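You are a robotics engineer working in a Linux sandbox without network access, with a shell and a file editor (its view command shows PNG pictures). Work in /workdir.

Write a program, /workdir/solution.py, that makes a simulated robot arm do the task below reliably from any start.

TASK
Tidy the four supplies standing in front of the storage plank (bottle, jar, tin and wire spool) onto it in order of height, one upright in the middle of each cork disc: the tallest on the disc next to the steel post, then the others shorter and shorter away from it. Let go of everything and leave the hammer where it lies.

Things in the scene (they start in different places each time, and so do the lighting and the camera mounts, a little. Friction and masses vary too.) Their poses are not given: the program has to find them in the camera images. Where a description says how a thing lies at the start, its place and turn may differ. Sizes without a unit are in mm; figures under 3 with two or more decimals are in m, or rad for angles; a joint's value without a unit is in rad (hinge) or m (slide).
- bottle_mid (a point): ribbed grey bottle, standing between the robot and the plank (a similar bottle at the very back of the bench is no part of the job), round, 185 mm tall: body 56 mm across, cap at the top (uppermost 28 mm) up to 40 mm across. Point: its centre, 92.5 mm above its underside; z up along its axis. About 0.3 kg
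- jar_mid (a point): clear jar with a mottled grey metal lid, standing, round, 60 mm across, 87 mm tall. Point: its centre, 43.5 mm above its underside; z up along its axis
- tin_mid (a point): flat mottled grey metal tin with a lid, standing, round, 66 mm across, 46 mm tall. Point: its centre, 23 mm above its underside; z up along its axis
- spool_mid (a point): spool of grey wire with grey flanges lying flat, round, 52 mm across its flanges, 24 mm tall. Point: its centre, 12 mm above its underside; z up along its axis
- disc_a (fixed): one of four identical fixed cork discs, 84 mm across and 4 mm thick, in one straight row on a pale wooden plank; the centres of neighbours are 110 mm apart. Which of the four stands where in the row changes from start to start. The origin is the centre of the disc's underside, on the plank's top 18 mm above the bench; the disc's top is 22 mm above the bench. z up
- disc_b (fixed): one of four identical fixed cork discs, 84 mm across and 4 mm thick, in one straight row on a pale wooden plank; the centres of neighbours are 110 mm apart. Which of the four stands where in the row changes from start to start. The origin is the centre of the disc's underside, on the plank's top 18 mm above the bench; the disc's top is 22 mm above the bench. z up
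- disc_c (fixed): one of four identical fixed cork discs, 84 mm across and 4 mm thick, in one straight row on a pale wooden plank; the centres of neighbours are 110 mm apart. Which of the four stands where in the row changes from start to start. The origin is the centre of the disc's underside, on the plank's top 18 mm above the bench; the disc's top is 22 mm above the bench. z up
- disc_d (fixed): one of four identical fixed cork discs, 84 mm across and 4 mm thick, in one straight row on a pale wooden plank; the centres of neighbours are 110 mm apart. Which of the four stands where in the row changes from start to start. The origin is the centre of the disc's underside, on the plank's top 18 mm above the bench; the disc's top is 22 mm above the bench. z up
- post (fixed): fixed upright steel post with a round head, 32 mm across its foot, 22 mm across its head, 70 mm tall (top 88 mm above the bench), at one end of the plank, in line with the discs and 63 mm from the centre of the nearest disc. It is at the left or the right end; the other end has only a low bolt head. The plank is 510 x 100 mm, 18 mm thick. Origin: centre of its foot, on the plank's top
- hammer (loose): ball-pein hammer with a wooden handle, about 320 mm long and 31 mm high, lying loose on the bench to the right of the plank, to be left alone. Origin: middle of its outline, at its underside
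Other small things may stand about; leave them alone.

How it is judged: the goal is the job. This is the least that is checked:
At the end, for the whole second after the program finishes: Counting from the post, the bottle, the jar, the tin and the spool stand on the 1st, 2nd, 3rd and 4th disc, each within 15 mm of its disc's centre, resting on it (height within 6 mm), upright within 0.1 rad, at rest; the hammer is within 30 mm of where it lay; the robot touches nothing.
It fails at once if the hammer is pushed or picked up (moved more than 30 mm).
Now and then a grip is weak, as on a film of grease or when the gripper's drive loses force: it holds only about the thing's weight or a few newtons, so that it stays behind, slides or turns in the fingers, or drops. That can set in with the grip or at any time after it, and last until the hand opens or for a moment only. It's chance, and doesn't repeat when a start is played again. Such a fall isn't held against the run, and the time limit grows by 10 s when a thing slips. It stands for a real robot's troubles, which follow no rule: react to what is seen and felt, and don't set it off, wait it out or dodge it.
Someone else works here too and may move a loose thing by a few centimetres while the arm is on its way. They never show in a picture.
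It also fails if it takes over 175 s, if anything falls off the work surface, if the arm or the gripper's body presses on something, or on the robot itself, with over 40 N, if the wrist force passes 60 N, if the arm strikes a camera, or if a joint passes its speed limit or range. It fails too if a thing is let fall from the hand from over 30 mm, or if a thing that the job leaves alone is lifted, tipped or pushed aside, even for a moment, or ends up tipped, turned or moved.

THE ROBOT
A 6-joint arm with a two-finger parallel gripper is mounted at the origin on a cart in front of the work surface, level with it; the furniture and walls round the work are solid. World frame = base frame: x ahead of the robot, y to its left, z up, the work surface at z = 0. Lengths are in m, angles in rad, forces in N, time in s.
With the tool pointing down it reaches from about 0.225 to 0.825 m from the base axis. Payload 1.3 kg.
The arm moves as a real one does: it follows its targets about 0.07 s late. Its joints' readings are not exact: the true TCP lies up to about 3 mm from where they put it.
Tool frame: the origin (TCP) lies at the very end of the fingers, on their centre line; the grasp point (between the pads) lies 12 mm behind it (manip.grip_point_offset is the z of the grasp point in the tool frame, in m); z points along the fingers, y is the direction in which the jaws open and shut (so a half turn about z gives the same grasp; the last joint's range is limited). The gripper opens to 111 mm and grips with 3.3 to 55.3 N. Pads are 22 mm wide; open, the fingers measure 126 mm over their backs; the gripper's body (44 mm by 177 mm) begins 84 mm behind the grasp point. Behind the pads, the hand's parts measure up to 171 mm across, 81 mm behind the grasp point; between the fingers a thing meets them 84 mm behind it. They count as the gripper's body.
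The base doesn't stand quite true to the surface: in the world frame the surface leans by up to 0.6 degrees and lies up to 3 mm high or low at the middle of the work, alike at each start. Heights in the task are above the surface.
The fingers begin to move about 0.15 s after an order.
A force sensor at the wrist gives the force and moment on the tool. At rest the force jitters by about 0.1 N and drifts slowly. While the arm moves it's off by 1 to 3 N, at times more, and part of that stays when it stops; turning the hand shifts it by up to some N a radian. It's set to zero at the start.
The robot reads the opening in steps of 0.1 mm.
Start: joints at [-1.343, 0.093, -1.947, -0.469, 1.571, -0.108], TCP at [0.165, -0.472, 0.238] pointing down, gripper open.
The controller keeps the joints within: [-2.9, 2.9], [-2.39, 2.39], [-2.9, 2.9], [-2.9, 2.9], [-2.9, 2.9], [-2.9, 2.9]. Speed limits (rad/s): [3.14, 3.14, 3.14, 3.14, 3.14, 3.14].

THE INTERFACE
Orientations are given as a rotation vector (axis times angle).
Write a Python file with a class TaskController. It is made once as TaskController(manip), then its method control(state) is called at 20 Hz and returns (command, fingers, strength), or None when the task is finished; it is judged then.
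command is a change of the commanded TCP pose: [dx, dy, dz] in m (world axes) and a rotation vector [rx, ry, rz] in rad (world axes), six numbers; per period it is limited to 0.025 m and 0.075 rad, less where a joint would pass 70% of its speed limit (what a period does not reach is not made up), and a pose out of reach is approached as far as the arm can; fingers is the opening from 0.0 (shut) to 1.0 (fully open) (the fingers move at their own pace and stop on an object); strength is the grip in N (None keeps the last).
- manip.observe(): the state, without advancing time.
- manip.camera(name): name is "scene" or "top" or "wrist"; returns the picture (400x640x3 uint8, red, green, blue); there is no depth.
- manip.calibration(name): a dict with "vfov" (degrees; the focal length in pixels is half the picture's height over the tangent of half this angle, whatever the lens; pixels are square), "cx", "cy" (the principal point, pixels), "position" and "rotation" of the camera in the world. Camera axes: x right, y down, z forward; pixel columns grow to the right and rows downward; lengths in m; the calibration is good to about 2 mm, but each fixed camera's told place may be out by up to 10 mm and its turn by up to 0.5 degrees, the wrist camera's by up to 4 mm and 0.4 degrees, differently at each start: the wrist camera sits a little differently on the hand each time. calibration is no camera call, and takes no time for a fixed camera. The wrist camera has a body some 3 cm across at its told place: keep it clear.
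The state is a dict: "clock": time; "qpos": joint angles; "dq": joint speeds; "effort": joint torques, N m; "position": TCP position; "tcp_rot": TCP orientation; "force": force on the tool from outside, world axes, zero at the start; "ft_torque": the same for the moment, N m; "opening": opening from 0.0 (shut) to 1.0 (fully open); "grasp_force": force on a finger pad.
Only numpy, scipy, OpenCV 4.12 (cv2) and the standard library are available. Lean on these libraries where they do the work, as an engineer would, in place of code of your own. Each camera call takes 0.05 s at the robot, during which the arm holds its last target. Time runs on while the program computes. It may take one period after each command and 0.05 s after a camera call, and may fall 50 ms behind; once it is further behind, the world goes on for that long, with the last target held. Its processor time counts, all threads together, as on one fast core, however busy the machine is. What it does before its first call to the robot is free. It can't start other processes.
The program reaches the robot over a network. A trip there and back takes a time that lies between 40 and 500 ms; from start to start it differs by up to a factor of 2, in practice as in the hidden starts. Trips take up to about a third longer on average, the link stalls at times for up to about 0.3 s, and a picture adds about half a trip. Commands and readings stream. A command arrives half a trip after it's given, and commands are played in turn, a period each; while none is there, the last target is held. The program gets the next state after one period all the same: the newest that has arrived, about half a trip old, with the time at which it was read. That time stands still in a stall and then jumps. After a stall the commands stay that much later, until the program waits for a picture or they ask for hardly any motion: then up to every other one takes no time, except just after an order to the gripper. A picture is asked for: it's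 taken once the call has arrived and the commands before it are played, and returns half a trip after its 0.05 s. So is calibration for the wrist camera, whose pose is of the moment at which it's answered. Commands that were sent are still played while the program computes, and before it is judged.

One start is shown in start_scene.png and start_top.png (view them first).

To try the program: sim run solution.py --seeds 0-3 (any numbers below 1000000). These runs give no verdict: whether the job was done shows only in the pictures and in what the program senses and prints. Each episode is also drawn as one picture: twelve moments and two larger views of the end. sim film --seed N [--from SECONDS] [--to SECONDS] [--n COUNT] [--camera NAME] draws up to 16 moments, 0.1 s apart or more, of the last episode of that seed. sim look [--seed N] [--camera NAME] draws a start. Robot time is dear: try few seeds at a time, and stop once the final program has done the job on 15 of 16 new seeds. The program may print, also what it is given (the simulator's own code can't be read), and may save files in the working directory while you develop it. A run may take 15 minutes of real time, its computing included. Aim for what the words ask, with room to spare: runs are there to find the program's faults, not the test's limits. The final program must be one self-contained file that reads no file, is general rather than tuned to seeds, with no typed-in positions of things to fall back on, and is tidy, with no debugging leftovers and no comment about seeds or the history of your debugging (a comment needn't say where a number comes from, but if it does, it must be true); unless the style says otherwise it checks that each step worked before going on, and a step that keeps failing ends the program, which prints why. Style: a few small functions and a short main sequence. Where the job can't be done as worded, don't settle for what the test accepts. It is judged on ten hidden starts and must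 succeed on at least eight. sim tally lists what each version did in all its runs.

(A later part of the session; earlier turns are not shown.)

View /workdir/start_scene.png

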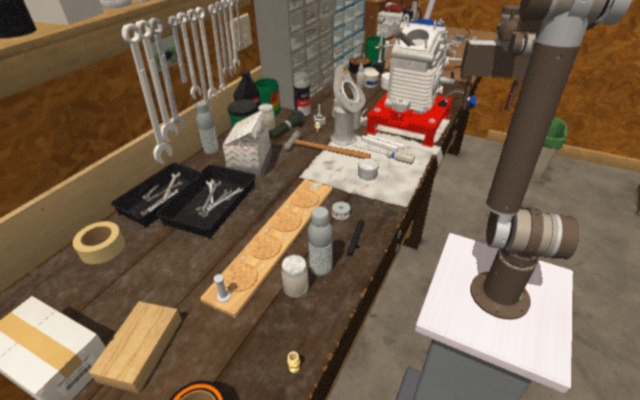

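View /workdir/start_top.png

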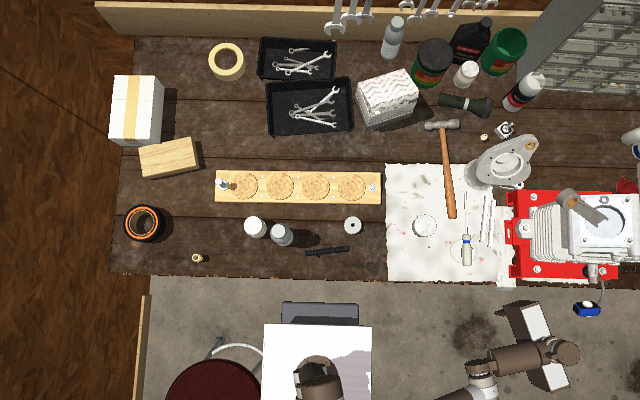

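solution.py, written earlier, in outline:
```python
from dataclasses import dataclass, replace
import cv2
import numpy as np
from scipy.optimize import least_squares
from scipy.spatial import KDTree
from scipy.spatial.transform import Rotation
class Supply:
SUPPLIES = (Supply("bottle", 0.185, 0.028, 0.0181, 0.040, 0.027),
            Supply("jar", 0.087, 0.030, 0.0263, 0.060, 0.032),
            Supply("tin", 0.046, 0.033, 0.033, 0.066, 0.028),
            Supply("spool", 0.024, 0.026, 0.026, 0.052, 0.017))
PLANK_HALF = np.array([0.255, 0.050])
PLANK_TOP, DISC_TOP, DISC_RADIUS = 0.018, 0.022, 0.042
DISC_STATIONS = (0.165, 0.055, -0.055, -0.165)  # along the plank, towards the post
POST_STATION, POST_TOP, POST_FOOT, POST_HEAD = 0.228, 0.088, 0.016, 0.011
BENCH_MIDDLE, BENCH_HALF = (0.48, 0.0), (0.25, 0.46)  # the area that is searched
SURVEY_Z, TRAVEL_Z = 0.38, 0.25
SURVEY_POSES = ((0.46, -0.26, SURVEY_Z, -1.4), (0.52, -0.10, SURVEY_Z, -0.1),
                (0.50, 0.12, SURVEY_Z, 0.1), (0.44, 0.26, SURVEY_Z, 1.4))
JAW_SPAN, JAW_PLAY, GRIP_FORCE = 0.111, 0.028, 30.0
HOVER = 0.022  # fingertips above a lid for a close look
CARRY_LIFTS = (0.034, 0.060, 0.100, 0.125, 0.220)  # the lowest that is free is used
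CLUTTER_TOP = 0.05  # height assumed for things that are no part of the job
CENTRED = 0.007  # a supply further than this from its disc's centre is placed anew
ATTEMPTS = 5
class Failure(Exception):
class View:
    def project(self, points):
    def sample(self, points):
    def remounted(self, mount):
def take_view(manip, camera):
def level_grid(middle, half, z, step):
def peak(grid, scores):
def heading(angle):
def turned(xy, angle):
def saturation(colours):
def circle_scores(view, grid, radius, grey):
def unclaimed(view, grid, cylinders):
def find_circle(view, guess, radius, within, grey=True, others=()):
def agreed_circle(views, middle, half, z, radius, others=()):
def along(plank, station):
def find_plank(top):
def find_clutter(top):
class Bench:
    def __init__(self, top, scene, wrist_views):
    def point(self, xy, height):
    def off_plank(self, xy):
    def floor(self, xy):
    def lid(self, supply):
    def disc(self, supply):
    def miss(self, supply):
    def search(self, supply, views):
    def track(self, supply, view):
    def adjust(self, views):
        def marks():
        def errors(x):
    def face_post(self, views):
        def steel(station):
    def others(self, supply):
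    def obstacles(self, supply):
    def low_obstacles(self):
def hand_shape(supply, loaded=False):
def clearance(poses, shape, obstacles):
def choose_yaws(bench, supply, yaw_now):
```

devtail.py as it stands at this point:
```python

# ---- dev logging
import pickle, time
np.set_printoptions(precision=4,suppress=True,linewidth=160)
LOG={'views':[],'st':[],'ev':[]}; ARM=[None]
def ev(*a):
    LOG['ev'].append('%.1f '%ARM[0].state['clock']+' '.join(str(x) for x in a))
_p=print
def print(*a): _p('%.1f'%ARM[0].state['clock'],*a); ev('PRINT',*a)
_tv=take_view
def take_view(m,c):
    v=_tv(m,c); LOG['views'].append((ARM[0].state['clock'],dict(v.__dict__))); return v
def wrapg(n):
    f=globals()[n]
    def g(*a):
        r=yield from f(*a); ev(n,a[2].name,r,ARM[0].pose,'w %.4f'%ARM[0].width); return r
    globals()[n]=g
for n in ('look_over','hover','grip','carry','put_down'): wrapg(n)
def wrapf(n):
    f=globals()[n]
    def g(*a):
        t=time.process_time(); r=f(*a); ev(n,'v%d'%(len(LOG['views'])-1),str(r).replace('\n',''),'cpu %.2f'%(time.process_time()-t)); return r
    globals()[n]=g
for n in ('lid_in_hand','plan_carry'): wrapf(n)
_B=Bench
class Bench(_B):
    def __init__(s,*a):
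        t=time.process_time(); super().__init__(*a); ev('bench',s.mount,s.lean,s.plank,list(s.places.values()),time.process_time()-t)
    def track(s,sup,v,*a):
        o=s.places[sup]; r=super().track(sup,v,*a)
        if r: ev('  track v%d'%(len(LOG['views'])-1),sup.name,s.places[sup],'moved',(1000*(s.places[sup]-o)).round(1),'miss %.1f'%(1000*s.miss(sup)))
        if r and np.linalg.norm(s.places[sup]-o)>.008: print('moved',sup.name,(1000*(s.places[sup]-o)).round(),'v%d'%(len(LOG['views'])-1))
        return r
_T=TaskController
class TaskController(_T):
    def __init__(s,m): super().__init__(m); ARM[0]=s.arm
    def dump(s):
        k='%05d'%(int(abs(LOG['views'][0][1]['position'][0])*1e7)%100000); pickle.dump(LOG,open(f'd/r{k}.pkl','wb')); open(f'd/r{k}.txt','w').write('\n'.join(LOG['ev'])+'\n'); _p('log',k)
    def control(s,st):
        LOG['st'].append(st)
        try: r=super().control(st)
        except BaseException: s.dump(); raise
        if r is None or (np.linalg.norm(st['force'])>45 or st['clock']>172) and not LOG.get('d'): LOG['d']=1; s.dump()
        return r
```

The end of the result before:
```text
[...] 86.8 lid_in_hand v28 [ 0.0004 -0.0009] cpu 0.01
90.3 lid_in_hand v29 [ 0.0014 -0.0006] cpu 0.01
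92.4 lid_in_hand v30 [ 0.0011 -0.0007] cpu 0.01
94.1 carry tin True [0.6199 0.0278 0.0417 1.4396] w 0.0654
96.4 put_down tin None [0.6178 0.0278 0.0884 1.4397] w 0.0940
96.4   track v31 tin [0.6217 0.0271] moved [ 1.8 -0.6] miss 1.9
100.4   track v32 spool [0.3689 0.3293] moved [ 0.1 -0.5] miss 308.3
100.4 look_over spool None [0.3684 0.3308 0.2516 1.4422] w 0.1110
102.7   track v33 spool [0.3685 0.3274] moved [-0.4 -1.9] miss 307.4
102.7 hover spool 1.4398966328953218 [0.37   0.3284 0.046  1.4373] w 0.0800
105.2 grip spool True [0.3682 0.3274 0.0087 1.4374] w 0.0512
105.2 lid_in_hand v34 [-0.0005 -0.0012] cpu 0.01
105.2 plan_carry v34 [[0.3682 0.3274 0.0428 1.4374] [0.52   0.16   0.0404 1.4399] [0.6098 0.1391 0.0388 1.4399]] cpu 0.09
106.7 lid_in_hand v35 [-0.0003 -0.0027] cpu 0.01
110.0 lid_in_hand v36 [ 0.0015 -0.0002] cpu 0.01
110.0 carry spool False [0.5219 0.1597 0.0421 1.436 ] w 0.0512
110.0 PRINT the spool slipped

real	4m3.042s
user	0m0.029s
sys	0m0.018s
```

```bash
cd /workdir; cat > ld.py <<'E'
import pickle,glob,time,sys
from solution import *
import solution as S
np.set_printoptions(precision=4,suppress=True,linewidth=190)
def load(k):
    L=pickle.load(open(f'd/r{k}.pkl','rb')); L['V']=[View(**v) for t,v in L['views']]; L['T']=[t for t,v in L['views']]; return L
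def trace(L,a,b,n=1):
    for s in [s for s in L['st'] if a<=s['clock']<=b][::n]: print('%.2f'%s['clock'],(s['position']*1000).round(1),s['force'].round(1),'w %.1f g %.1f dq %.3f'%(s['opening']*111,s['grasp_force'],abs(s['dq']).max()))
def show(L,idx,c=3):
    I=[cv2.putText(L['V'][i].image.copy(),'%d %.1f'%(i,L['T'][i]),(5,20),0,.7,(0,255,0),2) for i in idx]
    while len(I)%c: I.append(I[0]*0)
    cv2.imwrite('m.png',np.vstack([np.hstack(I[i:i+c]) for i in range(0,len(I),c)])[...,::-1])
E
python3 - <<'E'
from ld import *
L=load('74663'); trace(L,16,32,3); print(); trace(L,118,123,2)
for i in range(2,len(L['V'])):
    v=L['V'][i]; s=[s for s in L['st'] if s['clock']<=L['T'][i]][-1]; s2=[s for s in L['st'] if s['clock']>L['T'][i]][0]
    print(i,*[(1000*Rotation.from_rotvec(x['tcp_rot']).inv().apply(v.position-x['position'])).round(1) for x in (s,s2)],(1000*(s2['position']-s['position'])).round(1))
show(L,[2,3,4,5,7,8,12,14,15,22,34,36])
E
```

View /workdir/m.png

```text
16.20 [ 457.5 -125.8  314.6] [-0.6 -1.  -0.8] w 111.0 g 0.0 dq 0.005
16.35 [ 457.6 -125.8  314.6] [-0.6 -1.  -0.7] w 111.0 g 0.0 dq 0.003
16.50 [ 460.2 -126.8  315.4] [-0.2 -1.1  0.2] w 111.0 g 0.0 dq 0.252
16.65 [ 459.5 -126.5  301.6] [-1.1 -1.  -1.1] w 93.7 g 0.0 dq 0.385
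16.80 [ 460.7 -127.1  278.9] [-0.3 -0.8 -0.7] w 71.7 g 0.0 dq 0.581
16.94 [ 461.5 -127.7  251.3] [-0.5 -1.5 -1. ] w 68.2 g 0.0 dq 0.606
17.34 [ 462.1 -127.7  209.5] [-0.5 -1.2 -0.8] w 68.0 g 0.0 dq 0.030
18.06 [ 461.1 -127.5  208.4] [-0.6 -1.2 -0.9] w 68.0 g 0.0 dq 0.004
18.21 [ 461.1 -127.5  208.4] [-0.7 -1.2 -0.8] w 68.0 g 0.0 dq 0.004
18.36 [ 460.9 -127.4  207.2] [-0.5 -1.2  0. ] w 68.0 g 0.0 dq 0.107
18.51 [ 460.4 -127.1  200.3] [-0.7 -1.  -0.5] w 68.0 g 0.0 dq 0.186
18.66 [ 459.8 -126.7  190.1] [-0.4 -1.  -0.9] w 68.0 g 0.0 dq 0.239
18.81 [ 459.2 -126.1  178.6] [-0.3 -0.4 -0.4] w 68.0 g 0.0 dq 0.247
18.97 [ 458.5 -126.1  167.6] [-0.6 -1.  -1. ] w 68.0 g 0.0 dq 0.202
19.32 [ 457.7 -127.1  157.7] [-0.6 -1.  -0.7] w 68.0 g 0.0 dq 0.007
19.47 [ 457.8 -127.2  157.8] [-0.7 -1.  -0.6] w 68.0 g 0.0 dq 0.005
19.62 [ 457.8 -127.3  157.8] [-0.5 -0.9 -0.5] w 68.0 g 0.0 dq 0.005
19.97 [ 457.8 -127.2  157.8] [-0.4 -1.2 -1. ] w 36.1 g 29.9 dq 0.024
20.12 [ 457.8 -127.2  157.8] [-0.5 -1.  -0.8] w 36.1 g 29.9 dq 0.003
20.95 [ 457.8 -127.2  157.8] [-0.4 -0.9 -0.8] w 36.1 g 29.9 dq 0.003
21.10 [ 457.8 -127.2  157.8] [-0.4 -0.9 -0.8] w 36.1 g 29.9 dq 0.003
21.25 [ 455. -126.  158.] [ 1.  -1.2 -2.6] w 36.1 g 29.9 dq 0.383
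21.61 [ 454.  -126.8  186.3] [-0.6 -0.8 -4.5] w 36.1 g 29.9 dq 0.065
21.76 [ 455.6 -126.5  189.3] [-0.7 -0.8 -4.9] w 36.1 g 29.9 dq 0.016
21.91 [ 456.6 -126.7  191.2] [-0.5 -1.1 -4.6] w 36.1 g 29.9 dq 0.011
22.61 [ 457.4 -127.1  192.6] [-0.8 -0.9 -4.9] w 36.1 g 29.9 dq 0.007
22.77 [ 457.7 -127.2  193. ] [-1.2 -0.9 -5.3] w 36.1 g 29.9 dq 0.042
22.92 [ 467.7 -130.7  197.4] [-1.1 -0.7 -3.8] w 36.1 g 29.9 dq 0.258
23.07 [ 483.6 -136.5  195.9] [-1.6 -0.8 -4.4] w 36.1 g 29.9 dq 0.371
23.22 [ 505.2 -144.9  196. ] [-0.7 -0.9 -4.6] w 36.1 g 29.9 dq 0.433
23.37 [ 525.2 -153.   195.9] [-0.1 -0.8 -4.5] w 36.1 g 29.9 dq 0.361
23.73 [ 541.1 -160.3  193.8] [-0.9 -1.1 -4.8] w 36.1 g 29.9 dq 0.007
24.43 [ 541.  -160.5  193.2] [-0.5 -1.1 -4.9] w 36.1 g 29.9 dq 0.005
24.58 [ 541.3 -160.7  193.2] [-1.  -0.9 -4.6] w 36.1 g 29.9 dq 0.052
24.73 [ 548.1 -163.3  192.9] [-1.8 -1.  -4.8] w 36.1 g 29.9 dq 0.243
24.88 [ 563.  -169.3  192.3] [-1.  -0.6 -4.7] w 36.1 g 29.9 dq 0.406
25.03 [ 583.  -176.8  191.2] [-0.6 -1.1 -5.6] w 36.1 g 29.9 dq 0.496
25.18 [ 604.6 -183.6  190.1] [-0.7 -1.6 -5. ] w 36.1 g 29.9 dq 0.495
25.32 [ 622.6 -188.5  189.2] [-0.8 -1.2 -4.7] w 36.1 g 29.9 dq 0.399
25.69 [ 639.3 -190.6  188.8] [-0.9 -1.1 -4.5] w 36.1 g 29.9 dq 0.013
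26.40 [ 639.8 -188.9  188.7] [-0.7 -1.2 -4.7] w 36.1 g 29.9 dq 0.003
26.76 [ 642.6 -189.2  187.7] [-0.6 -1.6 -4.7] w 36.1 g 29.9 dq 0.056
26.91 [ 641.1 -187.7  184. ] [-0.7 -0.9 -5.1] w 36.1 g 29.9 dq 0.023
26.92 [ 641.1 -187.6  184. ] [-0.6 -1.  -5. ] w 36.1 g 29.9 dq 0.024
27.21 [ 640.4 -187.4  182.6] [-0.7 -1.1 -4.8] w 36.1 g 29.9 dq 0.004
27.58 [ 640.3 -187.3  181.8] [-0.3 -1.  -4.7] w 36.1 g 29.9 dq 0.012
27.73 [ 640.  -187.4  181.2] [-0.6 -1.  -4.8] w 36.1 g 29.9 dq 0.005
28.08 [ 639.6 -188.6  181.2] [-0.4 -1.  -4.8] w 36.1 g 29.9 dq 0.012
28.46 [ 639.1 -190.7  180.1] [-0.8 -0.9 -5. ] w 36.1 g 29.9 dq 0.010
28.82 [ 639.2 -190.6  178.8] [-0.4 -1.3 -5. ] w 36.1 g 29.9 dq 0.022
28.97 [ 639.3 -190.4  178.6] [-0.6 -0.8 -4. ] w 36.1 g 29.9 dq 0.017
29.32 [ 639.7 -191.   178.6] [-1.5 -0.7 -0.9] w 36.1 g 29.7 dq 0.004
29.48 [ 639.7 -190.9  178.6] [-1.7 -0.5 -0.1] w 36.1 g 29.7 dq 0.003
29.62 [ 639.8 -190.9  178.6] [-2.1 -0.3  1. ] w 36.1 g 29.7 dq 0.007
29.99 [ 640.  -189.8  177.2] [-0.6 -0.8 -0.7] w 67.4 g 0.0 dq 0.003
30.14 [ 640.  -189.8  177.2] [-0.6 -0.9 -0.6] w 68.0 g 0.0 dq 0.004
30.15 [ 640.  -189.8  177.2] [-0.7 -1.  -0.6] w 68.0 g 0.0 dq 0.006
30.44 [ 639.9 -189.8  177. ] [-0.5 -1.1 -0.6] w 68.0 g 0.0 dq 0.010
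30.59 [ 639.4 -189.6  176.5] [-0.5 -1.  -0.7] w 68.0 g 0.0 dq 0.004
30.74 [ 637.3 -188.8  175.1] [-0.8 -0.6 -0.4] w 68.0 g 0.0 dq 0.176
30.89 [ 635.8 -189.   184.1] [-1.  -1.1 -1.4] w 68.0 g 0.0 dq 0.280
31.29 [ 638.7 -190.8  224.4] [-0.5 -0.9 -0.8] w 68.0 g 0.0 dq 0.023
32.00 [ 638.9 -191.1  226.5] [-0.5 -1.  -0.8] w 68.0 g 0.0 dq 0.003

118.07 [521.6 160.9  18.3] [-0.5 -0.8 -2.2] w 51.2 g 30.0 dq 0.017
118.17 [521.4 160.9  18. ] [-0.4 -0.9 -2. ] w 51.2 g 30.0 dq 0.004
118.26 [521.4 160.9  18. ] [-0.5 -0.9 -1.9] w 51.2 g 30.0 dq 0.004
118.58 [521.5 160.9  16.5] [-0.3 -0.9 -1.9] w 51.2 g 30.0 dq 0.013
118.68 [521.6 160.9  16.6] [-0.4 -0.9 -1.8] w 51.2 g 30.0 dq 0.005
118.99 [521.4 160.9  15.2] [-0.4 -1.2 -2.1] w 51.2 g 30.0 dq 0.021
119.10 [521.3 160.9  15. ] [-0.4 -1.  -1.8] w 51.2 g 30.0 dq 0.008
119.20 [521.2 160.9  14.9] [-0.6 -1.1 -2. ] w 51.2 g 30.0 dq 0.003
119.51 [521.3 160.9  13.5] [-0.7 -1.2 -2.1] w 51.2 g 30.0 dq 0.008
119.60 [521.5 161.   13.6] [-0.7 -1.  -1.9] w 51.2 g 30.0 dq 0.003
119.92 [521.6 161.1  12.5] [-1.4 -1.3 -1. ] w 51.2 g 30.8 dq 0.015
120.02 [521.6 161.1  12.2] [-1.5 -1.3 -1.3] w 51.2 g 30.8 dq 0.005
120.11 [521.6 161.1  12.3] [-1.4 -1.3 -1.3] w 51.2 g 30.9 dq 0.001
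120.43 [521.2 161.2  10.3] [-0.7 -1.  -2.1] w 51.2 g 30.0 dq 0.009
120.53 [521.3 161.2  10.4] [-0.5 -1.  -2.1] w 51.2 g 30.0 dq 0.005
120.83 [521.5 161.3   9.5] [-1.5 -1.2 -1. ] w 51.2 g 31.1 dq 0.016
120.92 [521.4 161.3   9.3] [-1.5 -1.2 -1. ] w 51.2 g 31.1 dq 0.007
121.03 [521.4 161.3   9.3] [-1.5 -1.4 -0.8] w 51.2 g 31.1 dq 0.003
121.34 [521.  161.7   7.4] [-0.5 -1.5 -1.9] w 51.2 g 30.0 dq 0.038
121.44 [520.9 162.4   7.4] [-0.5 -1.  -1.9] w 51.2 g 30.0 dq 0.013
121.54 [520.9 162.7   7.4] [-0.5 -0.9 -1.6] w 51.2 g 30.0 dq 0.014
121.85 [521.4 162.6   7.3] [-4.6 -1.6  4.9] w 51.2 g 32.5 dq 0.021
121.95 [521.4 162.6   7.3] [-5.2 -2.   5.8] w 51.2 g 32.9 dq 0.009
122.05 [521.4 162.6   7.3] [-5.2 -1.8  5.9] w 51.2 g 33.0 dq 0.006
122.15 [521.4 162.6   7.3] [-5.2 -1.7  5.8] w 51.2 g 33.0 dq 0.003
122.25 [521.4 162.6   7.3] [-5.1 -1.8  5.9] w 51.2 g 33.0 dq 0.003
2 [  71.3  -18.  -164.7] [  70.9  -17.5 -165.9] [ 0.4 -0.1 -1. ]
3 [  71.   -17.1 -165.7] [  70.9  -17.5 -165.9] [-0.1 -0.5 -0.1]
4 [  71.6  -17.4 -166.1] [  70.9  -17.7 -165.9] [0.8 0.5 0.1]
5 [  71.7  -18.3 -165.5] [  70.9  -17.5 -165.9] [-0.9  0.7 -0.3]
6 [  72.1  -17.1 -166. ] [  70.9  -17.5 -165.9] [0.6 0.3 0.5]
7 [  71.   -18.1 -164.6] [  70.9  -17.5 -165.9] [-1.1  0.3 -1.3]
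8 [  70.9  -17.5 -165.9] [  70.9  -17.5 -165.9] [ 0. -0.  0.]
9 [  70.8  -17.3 -167.2] [  70.9  -17.5 -165.9] [ 0.7 -0.3  1.5]
10 [  70.6  -17.3 -165.3] [  70.9  -17.5 -165.9] [-0.2 -0.2 -0.6]
11 [  72.5  -17.4 -165.9] [  70.9  -17.5 -165.9] [ 0.5  1.8 -0.1]
12 [  70.9  -17.6 -168. ] [  70.9  -17.5 -165.8] [ 0.5 -0.3  2.4]
13 [  70.   -17.2 -165.2] [  71.   -17.5 -165.9] [-0.1 -1.  -0.6]
14 [  70.9  -17.6 -165.7] [  70.9  -17.5 -165.8] [-0.1 -0.  -0.1]
15 [  70.9  -17.5 -165.9] [  70.9  -17.5 -165.9] [ 0. -0.  0.]
16 [  71.1  -16.9 -167.3] [  70.9  -17.5 -165.9] [1.1 0.3 1.4]
17 [  70.2  -17.4 -165.9] [  70.9  -17.5 -165.9] [-0.1 -0.8 -0. ]
18 [  72.3  -17.7 -165.8] [  70.9  -17.5 -165.9] [ 0.1  1.3 -0.1]
19 [  70.9  -17.  -168.5] [  70.9  -17.5 -165.8] [ 1.3 -0.3  2.8]
20 [  70.9  -17.7 -165.3] [  70.9  -17.5 -165.9] [-0.5 -0.2 -0.5]
21 [  70.9  -17.5 -165.1] [  70.9  -17.5 -165.9] [-0.3  0.1 -0.9]
22 [  70.9  -17.5 -165.9] [  70.9  -17.5 -165.9] [ 0. -0.  0.]
23 [  70.3  -16.3 -168. ] [  70.9  -17.5 -165.8] [ 2.  -1.3  2.5]
24 [  70.3  -16.3 -168.5] [  70.9  -17.5 -165.8] [ 2.1 -1.6  3.1]
25 [  70.8  -17.2 -165.8] [  70.9  -17.5 -165.9] [ 0.2 -0.1 -0.1]
26 [  72.1  -18.4 -164.9] [  70.9  -17.5 -165.9] [-1.1  1.6 -1.1]
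27 [  70.9  -17.5 -165.9] [  70.9  -17.5 -165.9] [-0.  0.  0.]
28 [  70.6  -17.5 -166.4] [  70.9  -17.5 -165.8] [ 0.1 -0.4  0.7]
29 [  71.   -17.5 -165.9] [  70.9  -17.5 -165.9] [0.  0.2 0. ]
30 [  70.9  -17.5 -165.9] [  70.9  -17.5 -165.9] [-0.  -0.1  0. ]
31 [  71.   -17.1 -166.5] [  70.9  -17.5 -165.9] [ 0.6 -0.1  0.6]
32 [  70.4  -16.5 -164.8] [  70.9  -17.7 -166. ] [ 0.7 -0.8 -1.1]
33 [  70.9  -17.5 -165.8] [  70.9  -17.5 -165.9] [-0.1 -0.1 -0.1]
34 [  70.9  -17.5 -165.9] [  70.9  -17.5 -165.9] [0. 0. 0.]
35 [  71.6  -16.8 -167.6] [  70.9  -17.5 -165.9] [1.5 0.9 1.6]
36 [  73.   -18.8 -165.9] [  70.9  -17.5 -165.9] [-0.7  2.3  0. ]
```

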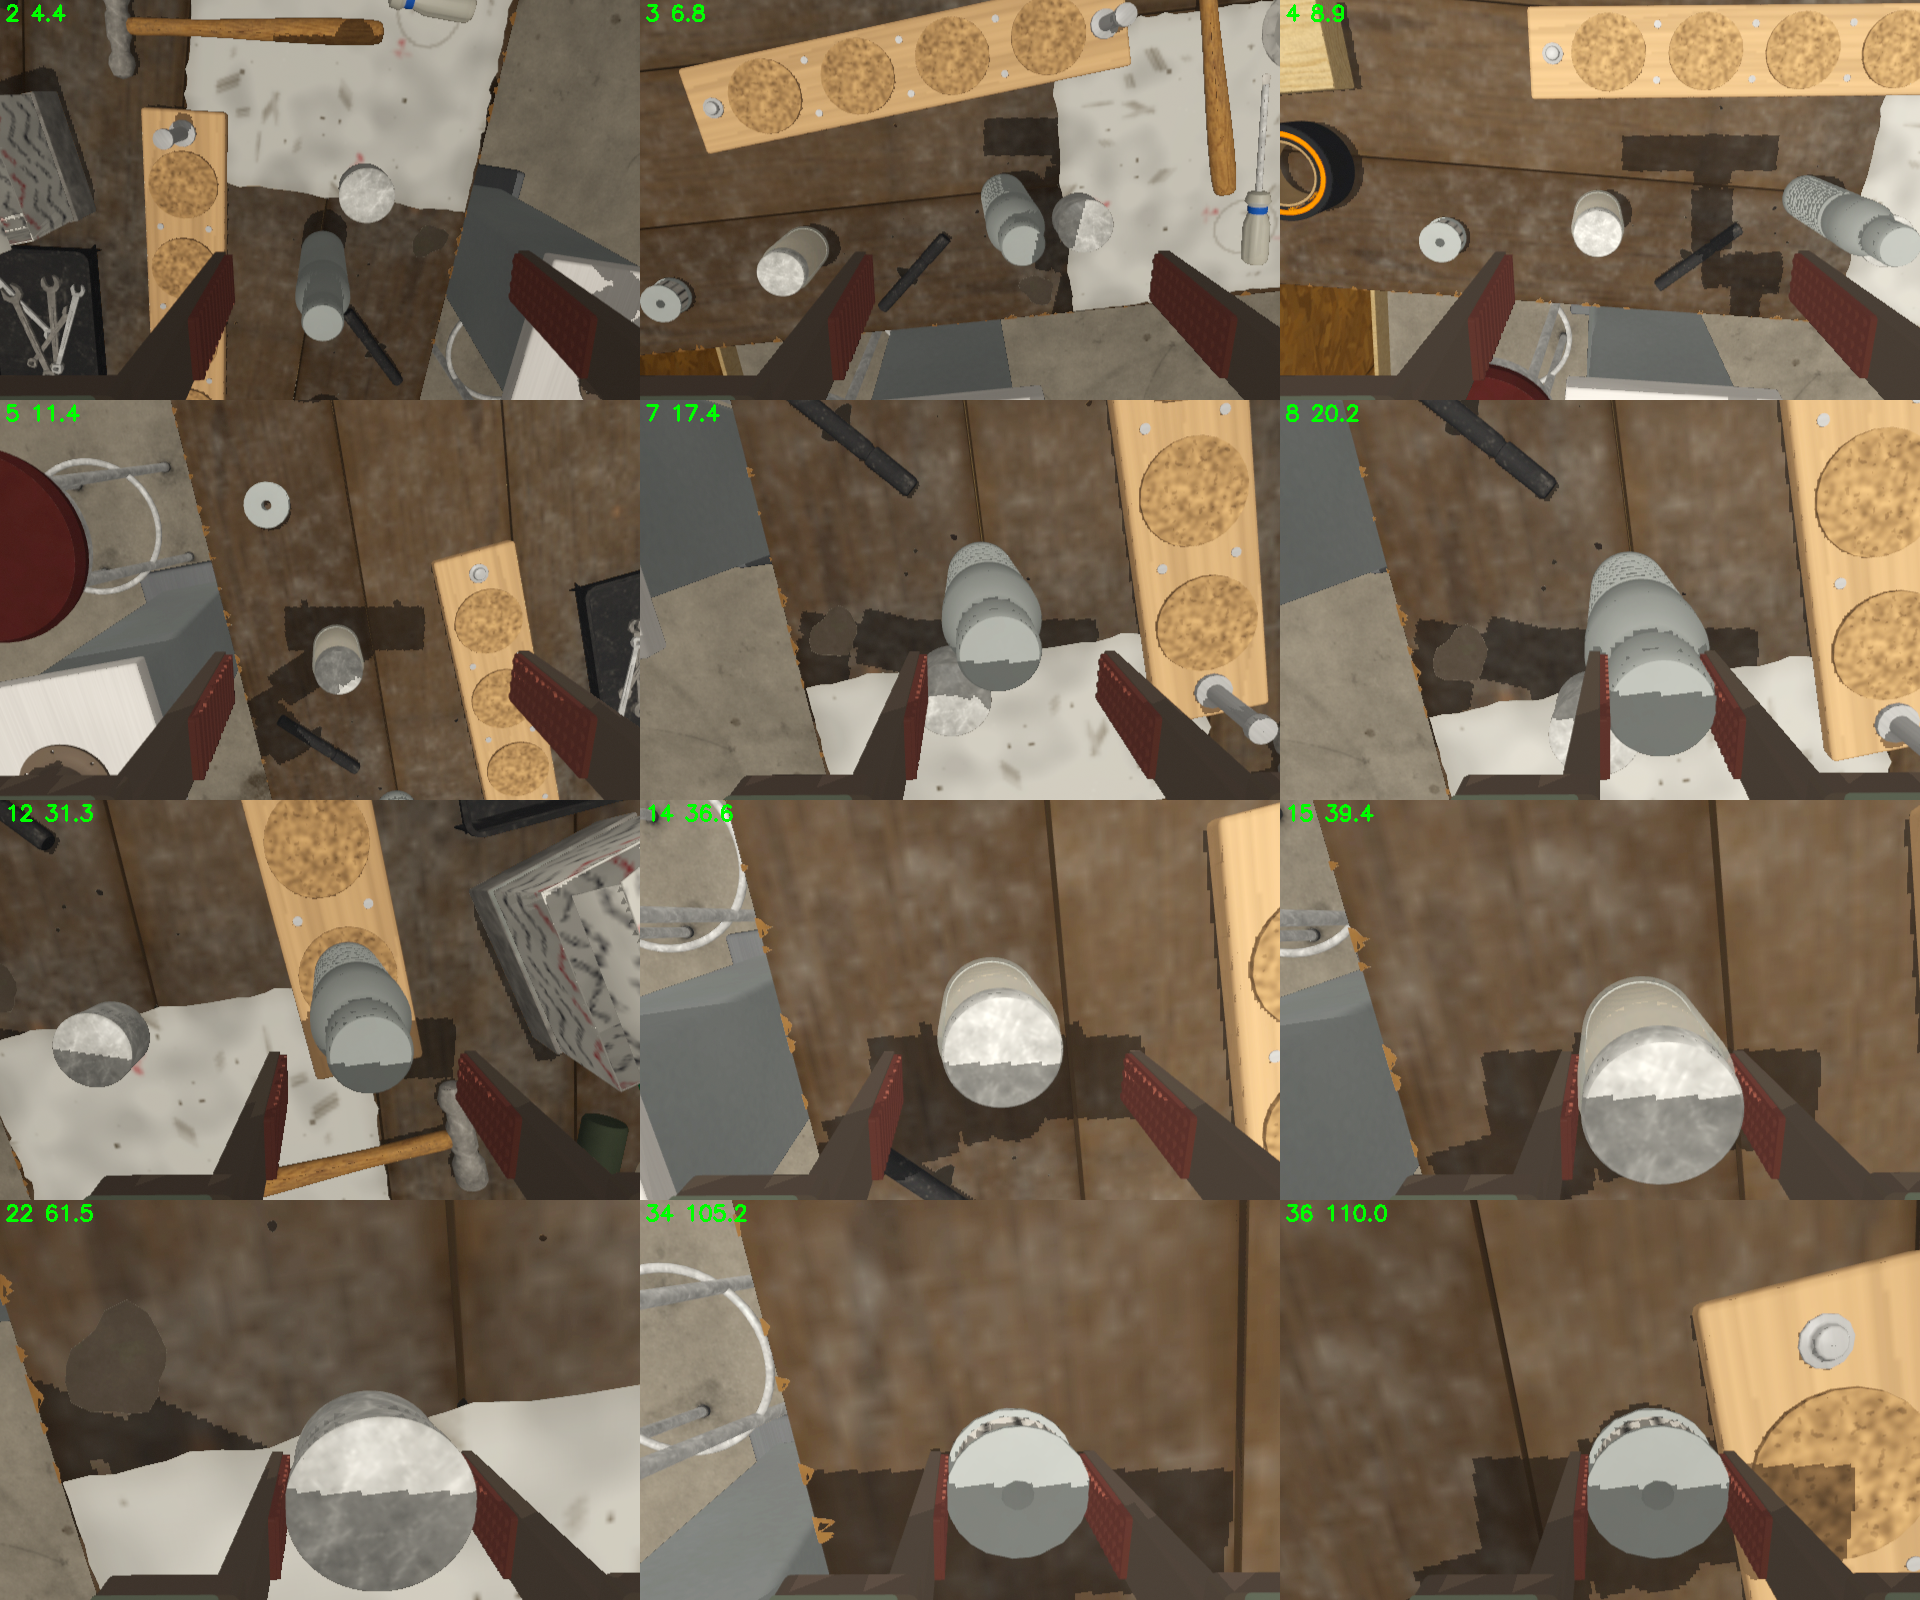

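```bash
cd /workdir; cat > t3.py <<'E'
from ld import *
for k in sys.argv[1:]:
    L=load(k);V=L['V']; b=Bench(V[0],V[1],V[2:6])
    def marks(): return ([b.lid(s) for s in SUPPLIES] + [b.point(b.disc(s), DISC_TOP) for s in SUPPLIES])
    sizes = [(s.lid_radius, 0.018, True, b.others(s)) for s in SUPPLIES] + [(DISC_RADIUS, 0.015, False)] * 4
    A=[(j,v,i,v.project(c)) for j,v in enumerate(V) if j>1 and v.camera=='wrist' for i,m in enumerate(marks()) if (j<6 or i>3) and (c:=find_circle(v,m,*sizes[i])) is not None]
    x0=np.concatenate([b.mount,b.lean,b.plank,*b.places.values(),[0,0]])
    for name,si in (('survey',[a for a in A if a[0]<6]),('all',A)):
      for sk in (1e-6,.1):
        spread = np.array([0.002] * 3 + [0.004] * 3 + [0.006, 0.006, 0.002])
        def err(x):
            b.mount,b.lean,b.plank=x[:6],x[6:9],x[9:12]; b.places=dict(zip(SUPPLIES,x[12:20].reshape(-1,2))); P=marks(); o=[]
            for j,v,i,seen in si:
                n=(v.remounted(b.mount).project(P[i])-v.centre)/v.focal; o.append(n*(1+x[21]+x[20]*(n@n))*v.focal+v.centre-seen)
            return np.r_[np.ravel(o)/.7,x[:9]/spread,x[20]/sk,x[21]/sk*20]
        r=least_squares(err,x0,loss='soft_l1',x_scale=.003); print(k,name,len(si),'rms %.2f'%(np.sqrt(np.mean(r.fun[:-11]**2))*.7),r.x[:12],r.x[20:])
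E
python3 t3.py 74663 22414; grep -h score d/r*.txt | awk '{print $5,$3}' | sort | awk '{a[$1]=a[$1]" "$2}END{for(k in a)print k,a[k]}'
```

```text
74663 survey 24 rms 0.52 [-0.0012 -0.003  -0.0001  0.0017  0.0008  0.0143 -0.0168 -0.0016  0.0003  0.6261 -0.0259  4.8046] [-0. -0.]
74663 survey 24 rms 0.49 [-0.0011 -0.0027  0.0004  0.0018  0.0006  0.0145 -0.0169 -0.0012  0.0009  0.6259 -0.026   4.8049] [-0.0059  0.0001]
74663 all 55 rms 1.05 [ 0.0005 -0.0031 -0.0002  0.0025 -0.0021  0.0127 -0.0124 -0.0064  0.0002  0.6264 -0.0264  4.8055] [-0.  0.]
74663 all 55 rms 1.05 [ 0.0004 -0.0029 -0.0002  0.0027 -0.002   0.0129 -0.0121 -0.0067  0.0002  0.6263 -0.0264  4.8056] [-0.0055  0.0021]
22414 survey 26 rms 0.70 [ 0.0012 -0.0038 -0.0007 -0.001   0.0007  0.015  -0.0063 -0.0052 -0.0002  0.592   0.0185  4.9288] [-0. -0.]
22414 survey 26 rms 0.69 [ 0.0013 -0.0035  0.0001 -0.0009  0.0004  0.0149 -0.0048 -0.0054  0.0006  0.592   0.0186  4.9289] [-0.0051 -0.0021]
22414 all 65 rms 2.11 [ 0.0023 -0.0029  0.0002 -0.0001 -0.0016  0.0143 -0.0023 -0.005   0.0005  0.5915  0.0184  4.9271] [ 0. -0.]
22414 all 65 rms 2.11 [ 0.0024 -0.0029  0.0003 -0.0001 -0.0015  0.0143 -0.0025 -0.0061  0.0007  0.5917  0.0184  4.9271] [ 0.0149 -0.0046]
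0.033  0.39 0.41 0.41 0.42 0.42 0.45 0.46 0.49 0.50 0.50 0.52 0.54 0.55 0.55 0.56 0.57 0.57 0.58 0.59 0.59 0.61 0.61 0.62 0.62 0.62 0.62 0.63 0.64 0.65 0.66 0.70
0.026  0.32 0.34 0.35 0.37 0.40 0.41 0.41 0.41 0.41 0.44 0.44 0.44 0.45 0.46 0.46 0.47 0.47 0.48 0.49 0.49 0.49 0.49 0.49 0.49 0.50 0.50 0.50 0.50 0.51 0.51 0.51 0.51 0.52 0.52 0.52 0.55 0.56 0.57 0.57 0.59 0.60 0.62 0.62 0.62 0.63 0.63 0.63 0.63 0.63 0.64 0.65 0.65 0.65 0.65 0.65 0.66 0.67 0.67 0.68 0.68 0.68 0.69 0.69
0.018  0.41 0.42 0.45 0.45 0.46 0.46 0.48 0.48 0.51 0.52 0.52 0.53 0.55 0.56 0.56 0.56 0.59 0.64 0.67
```

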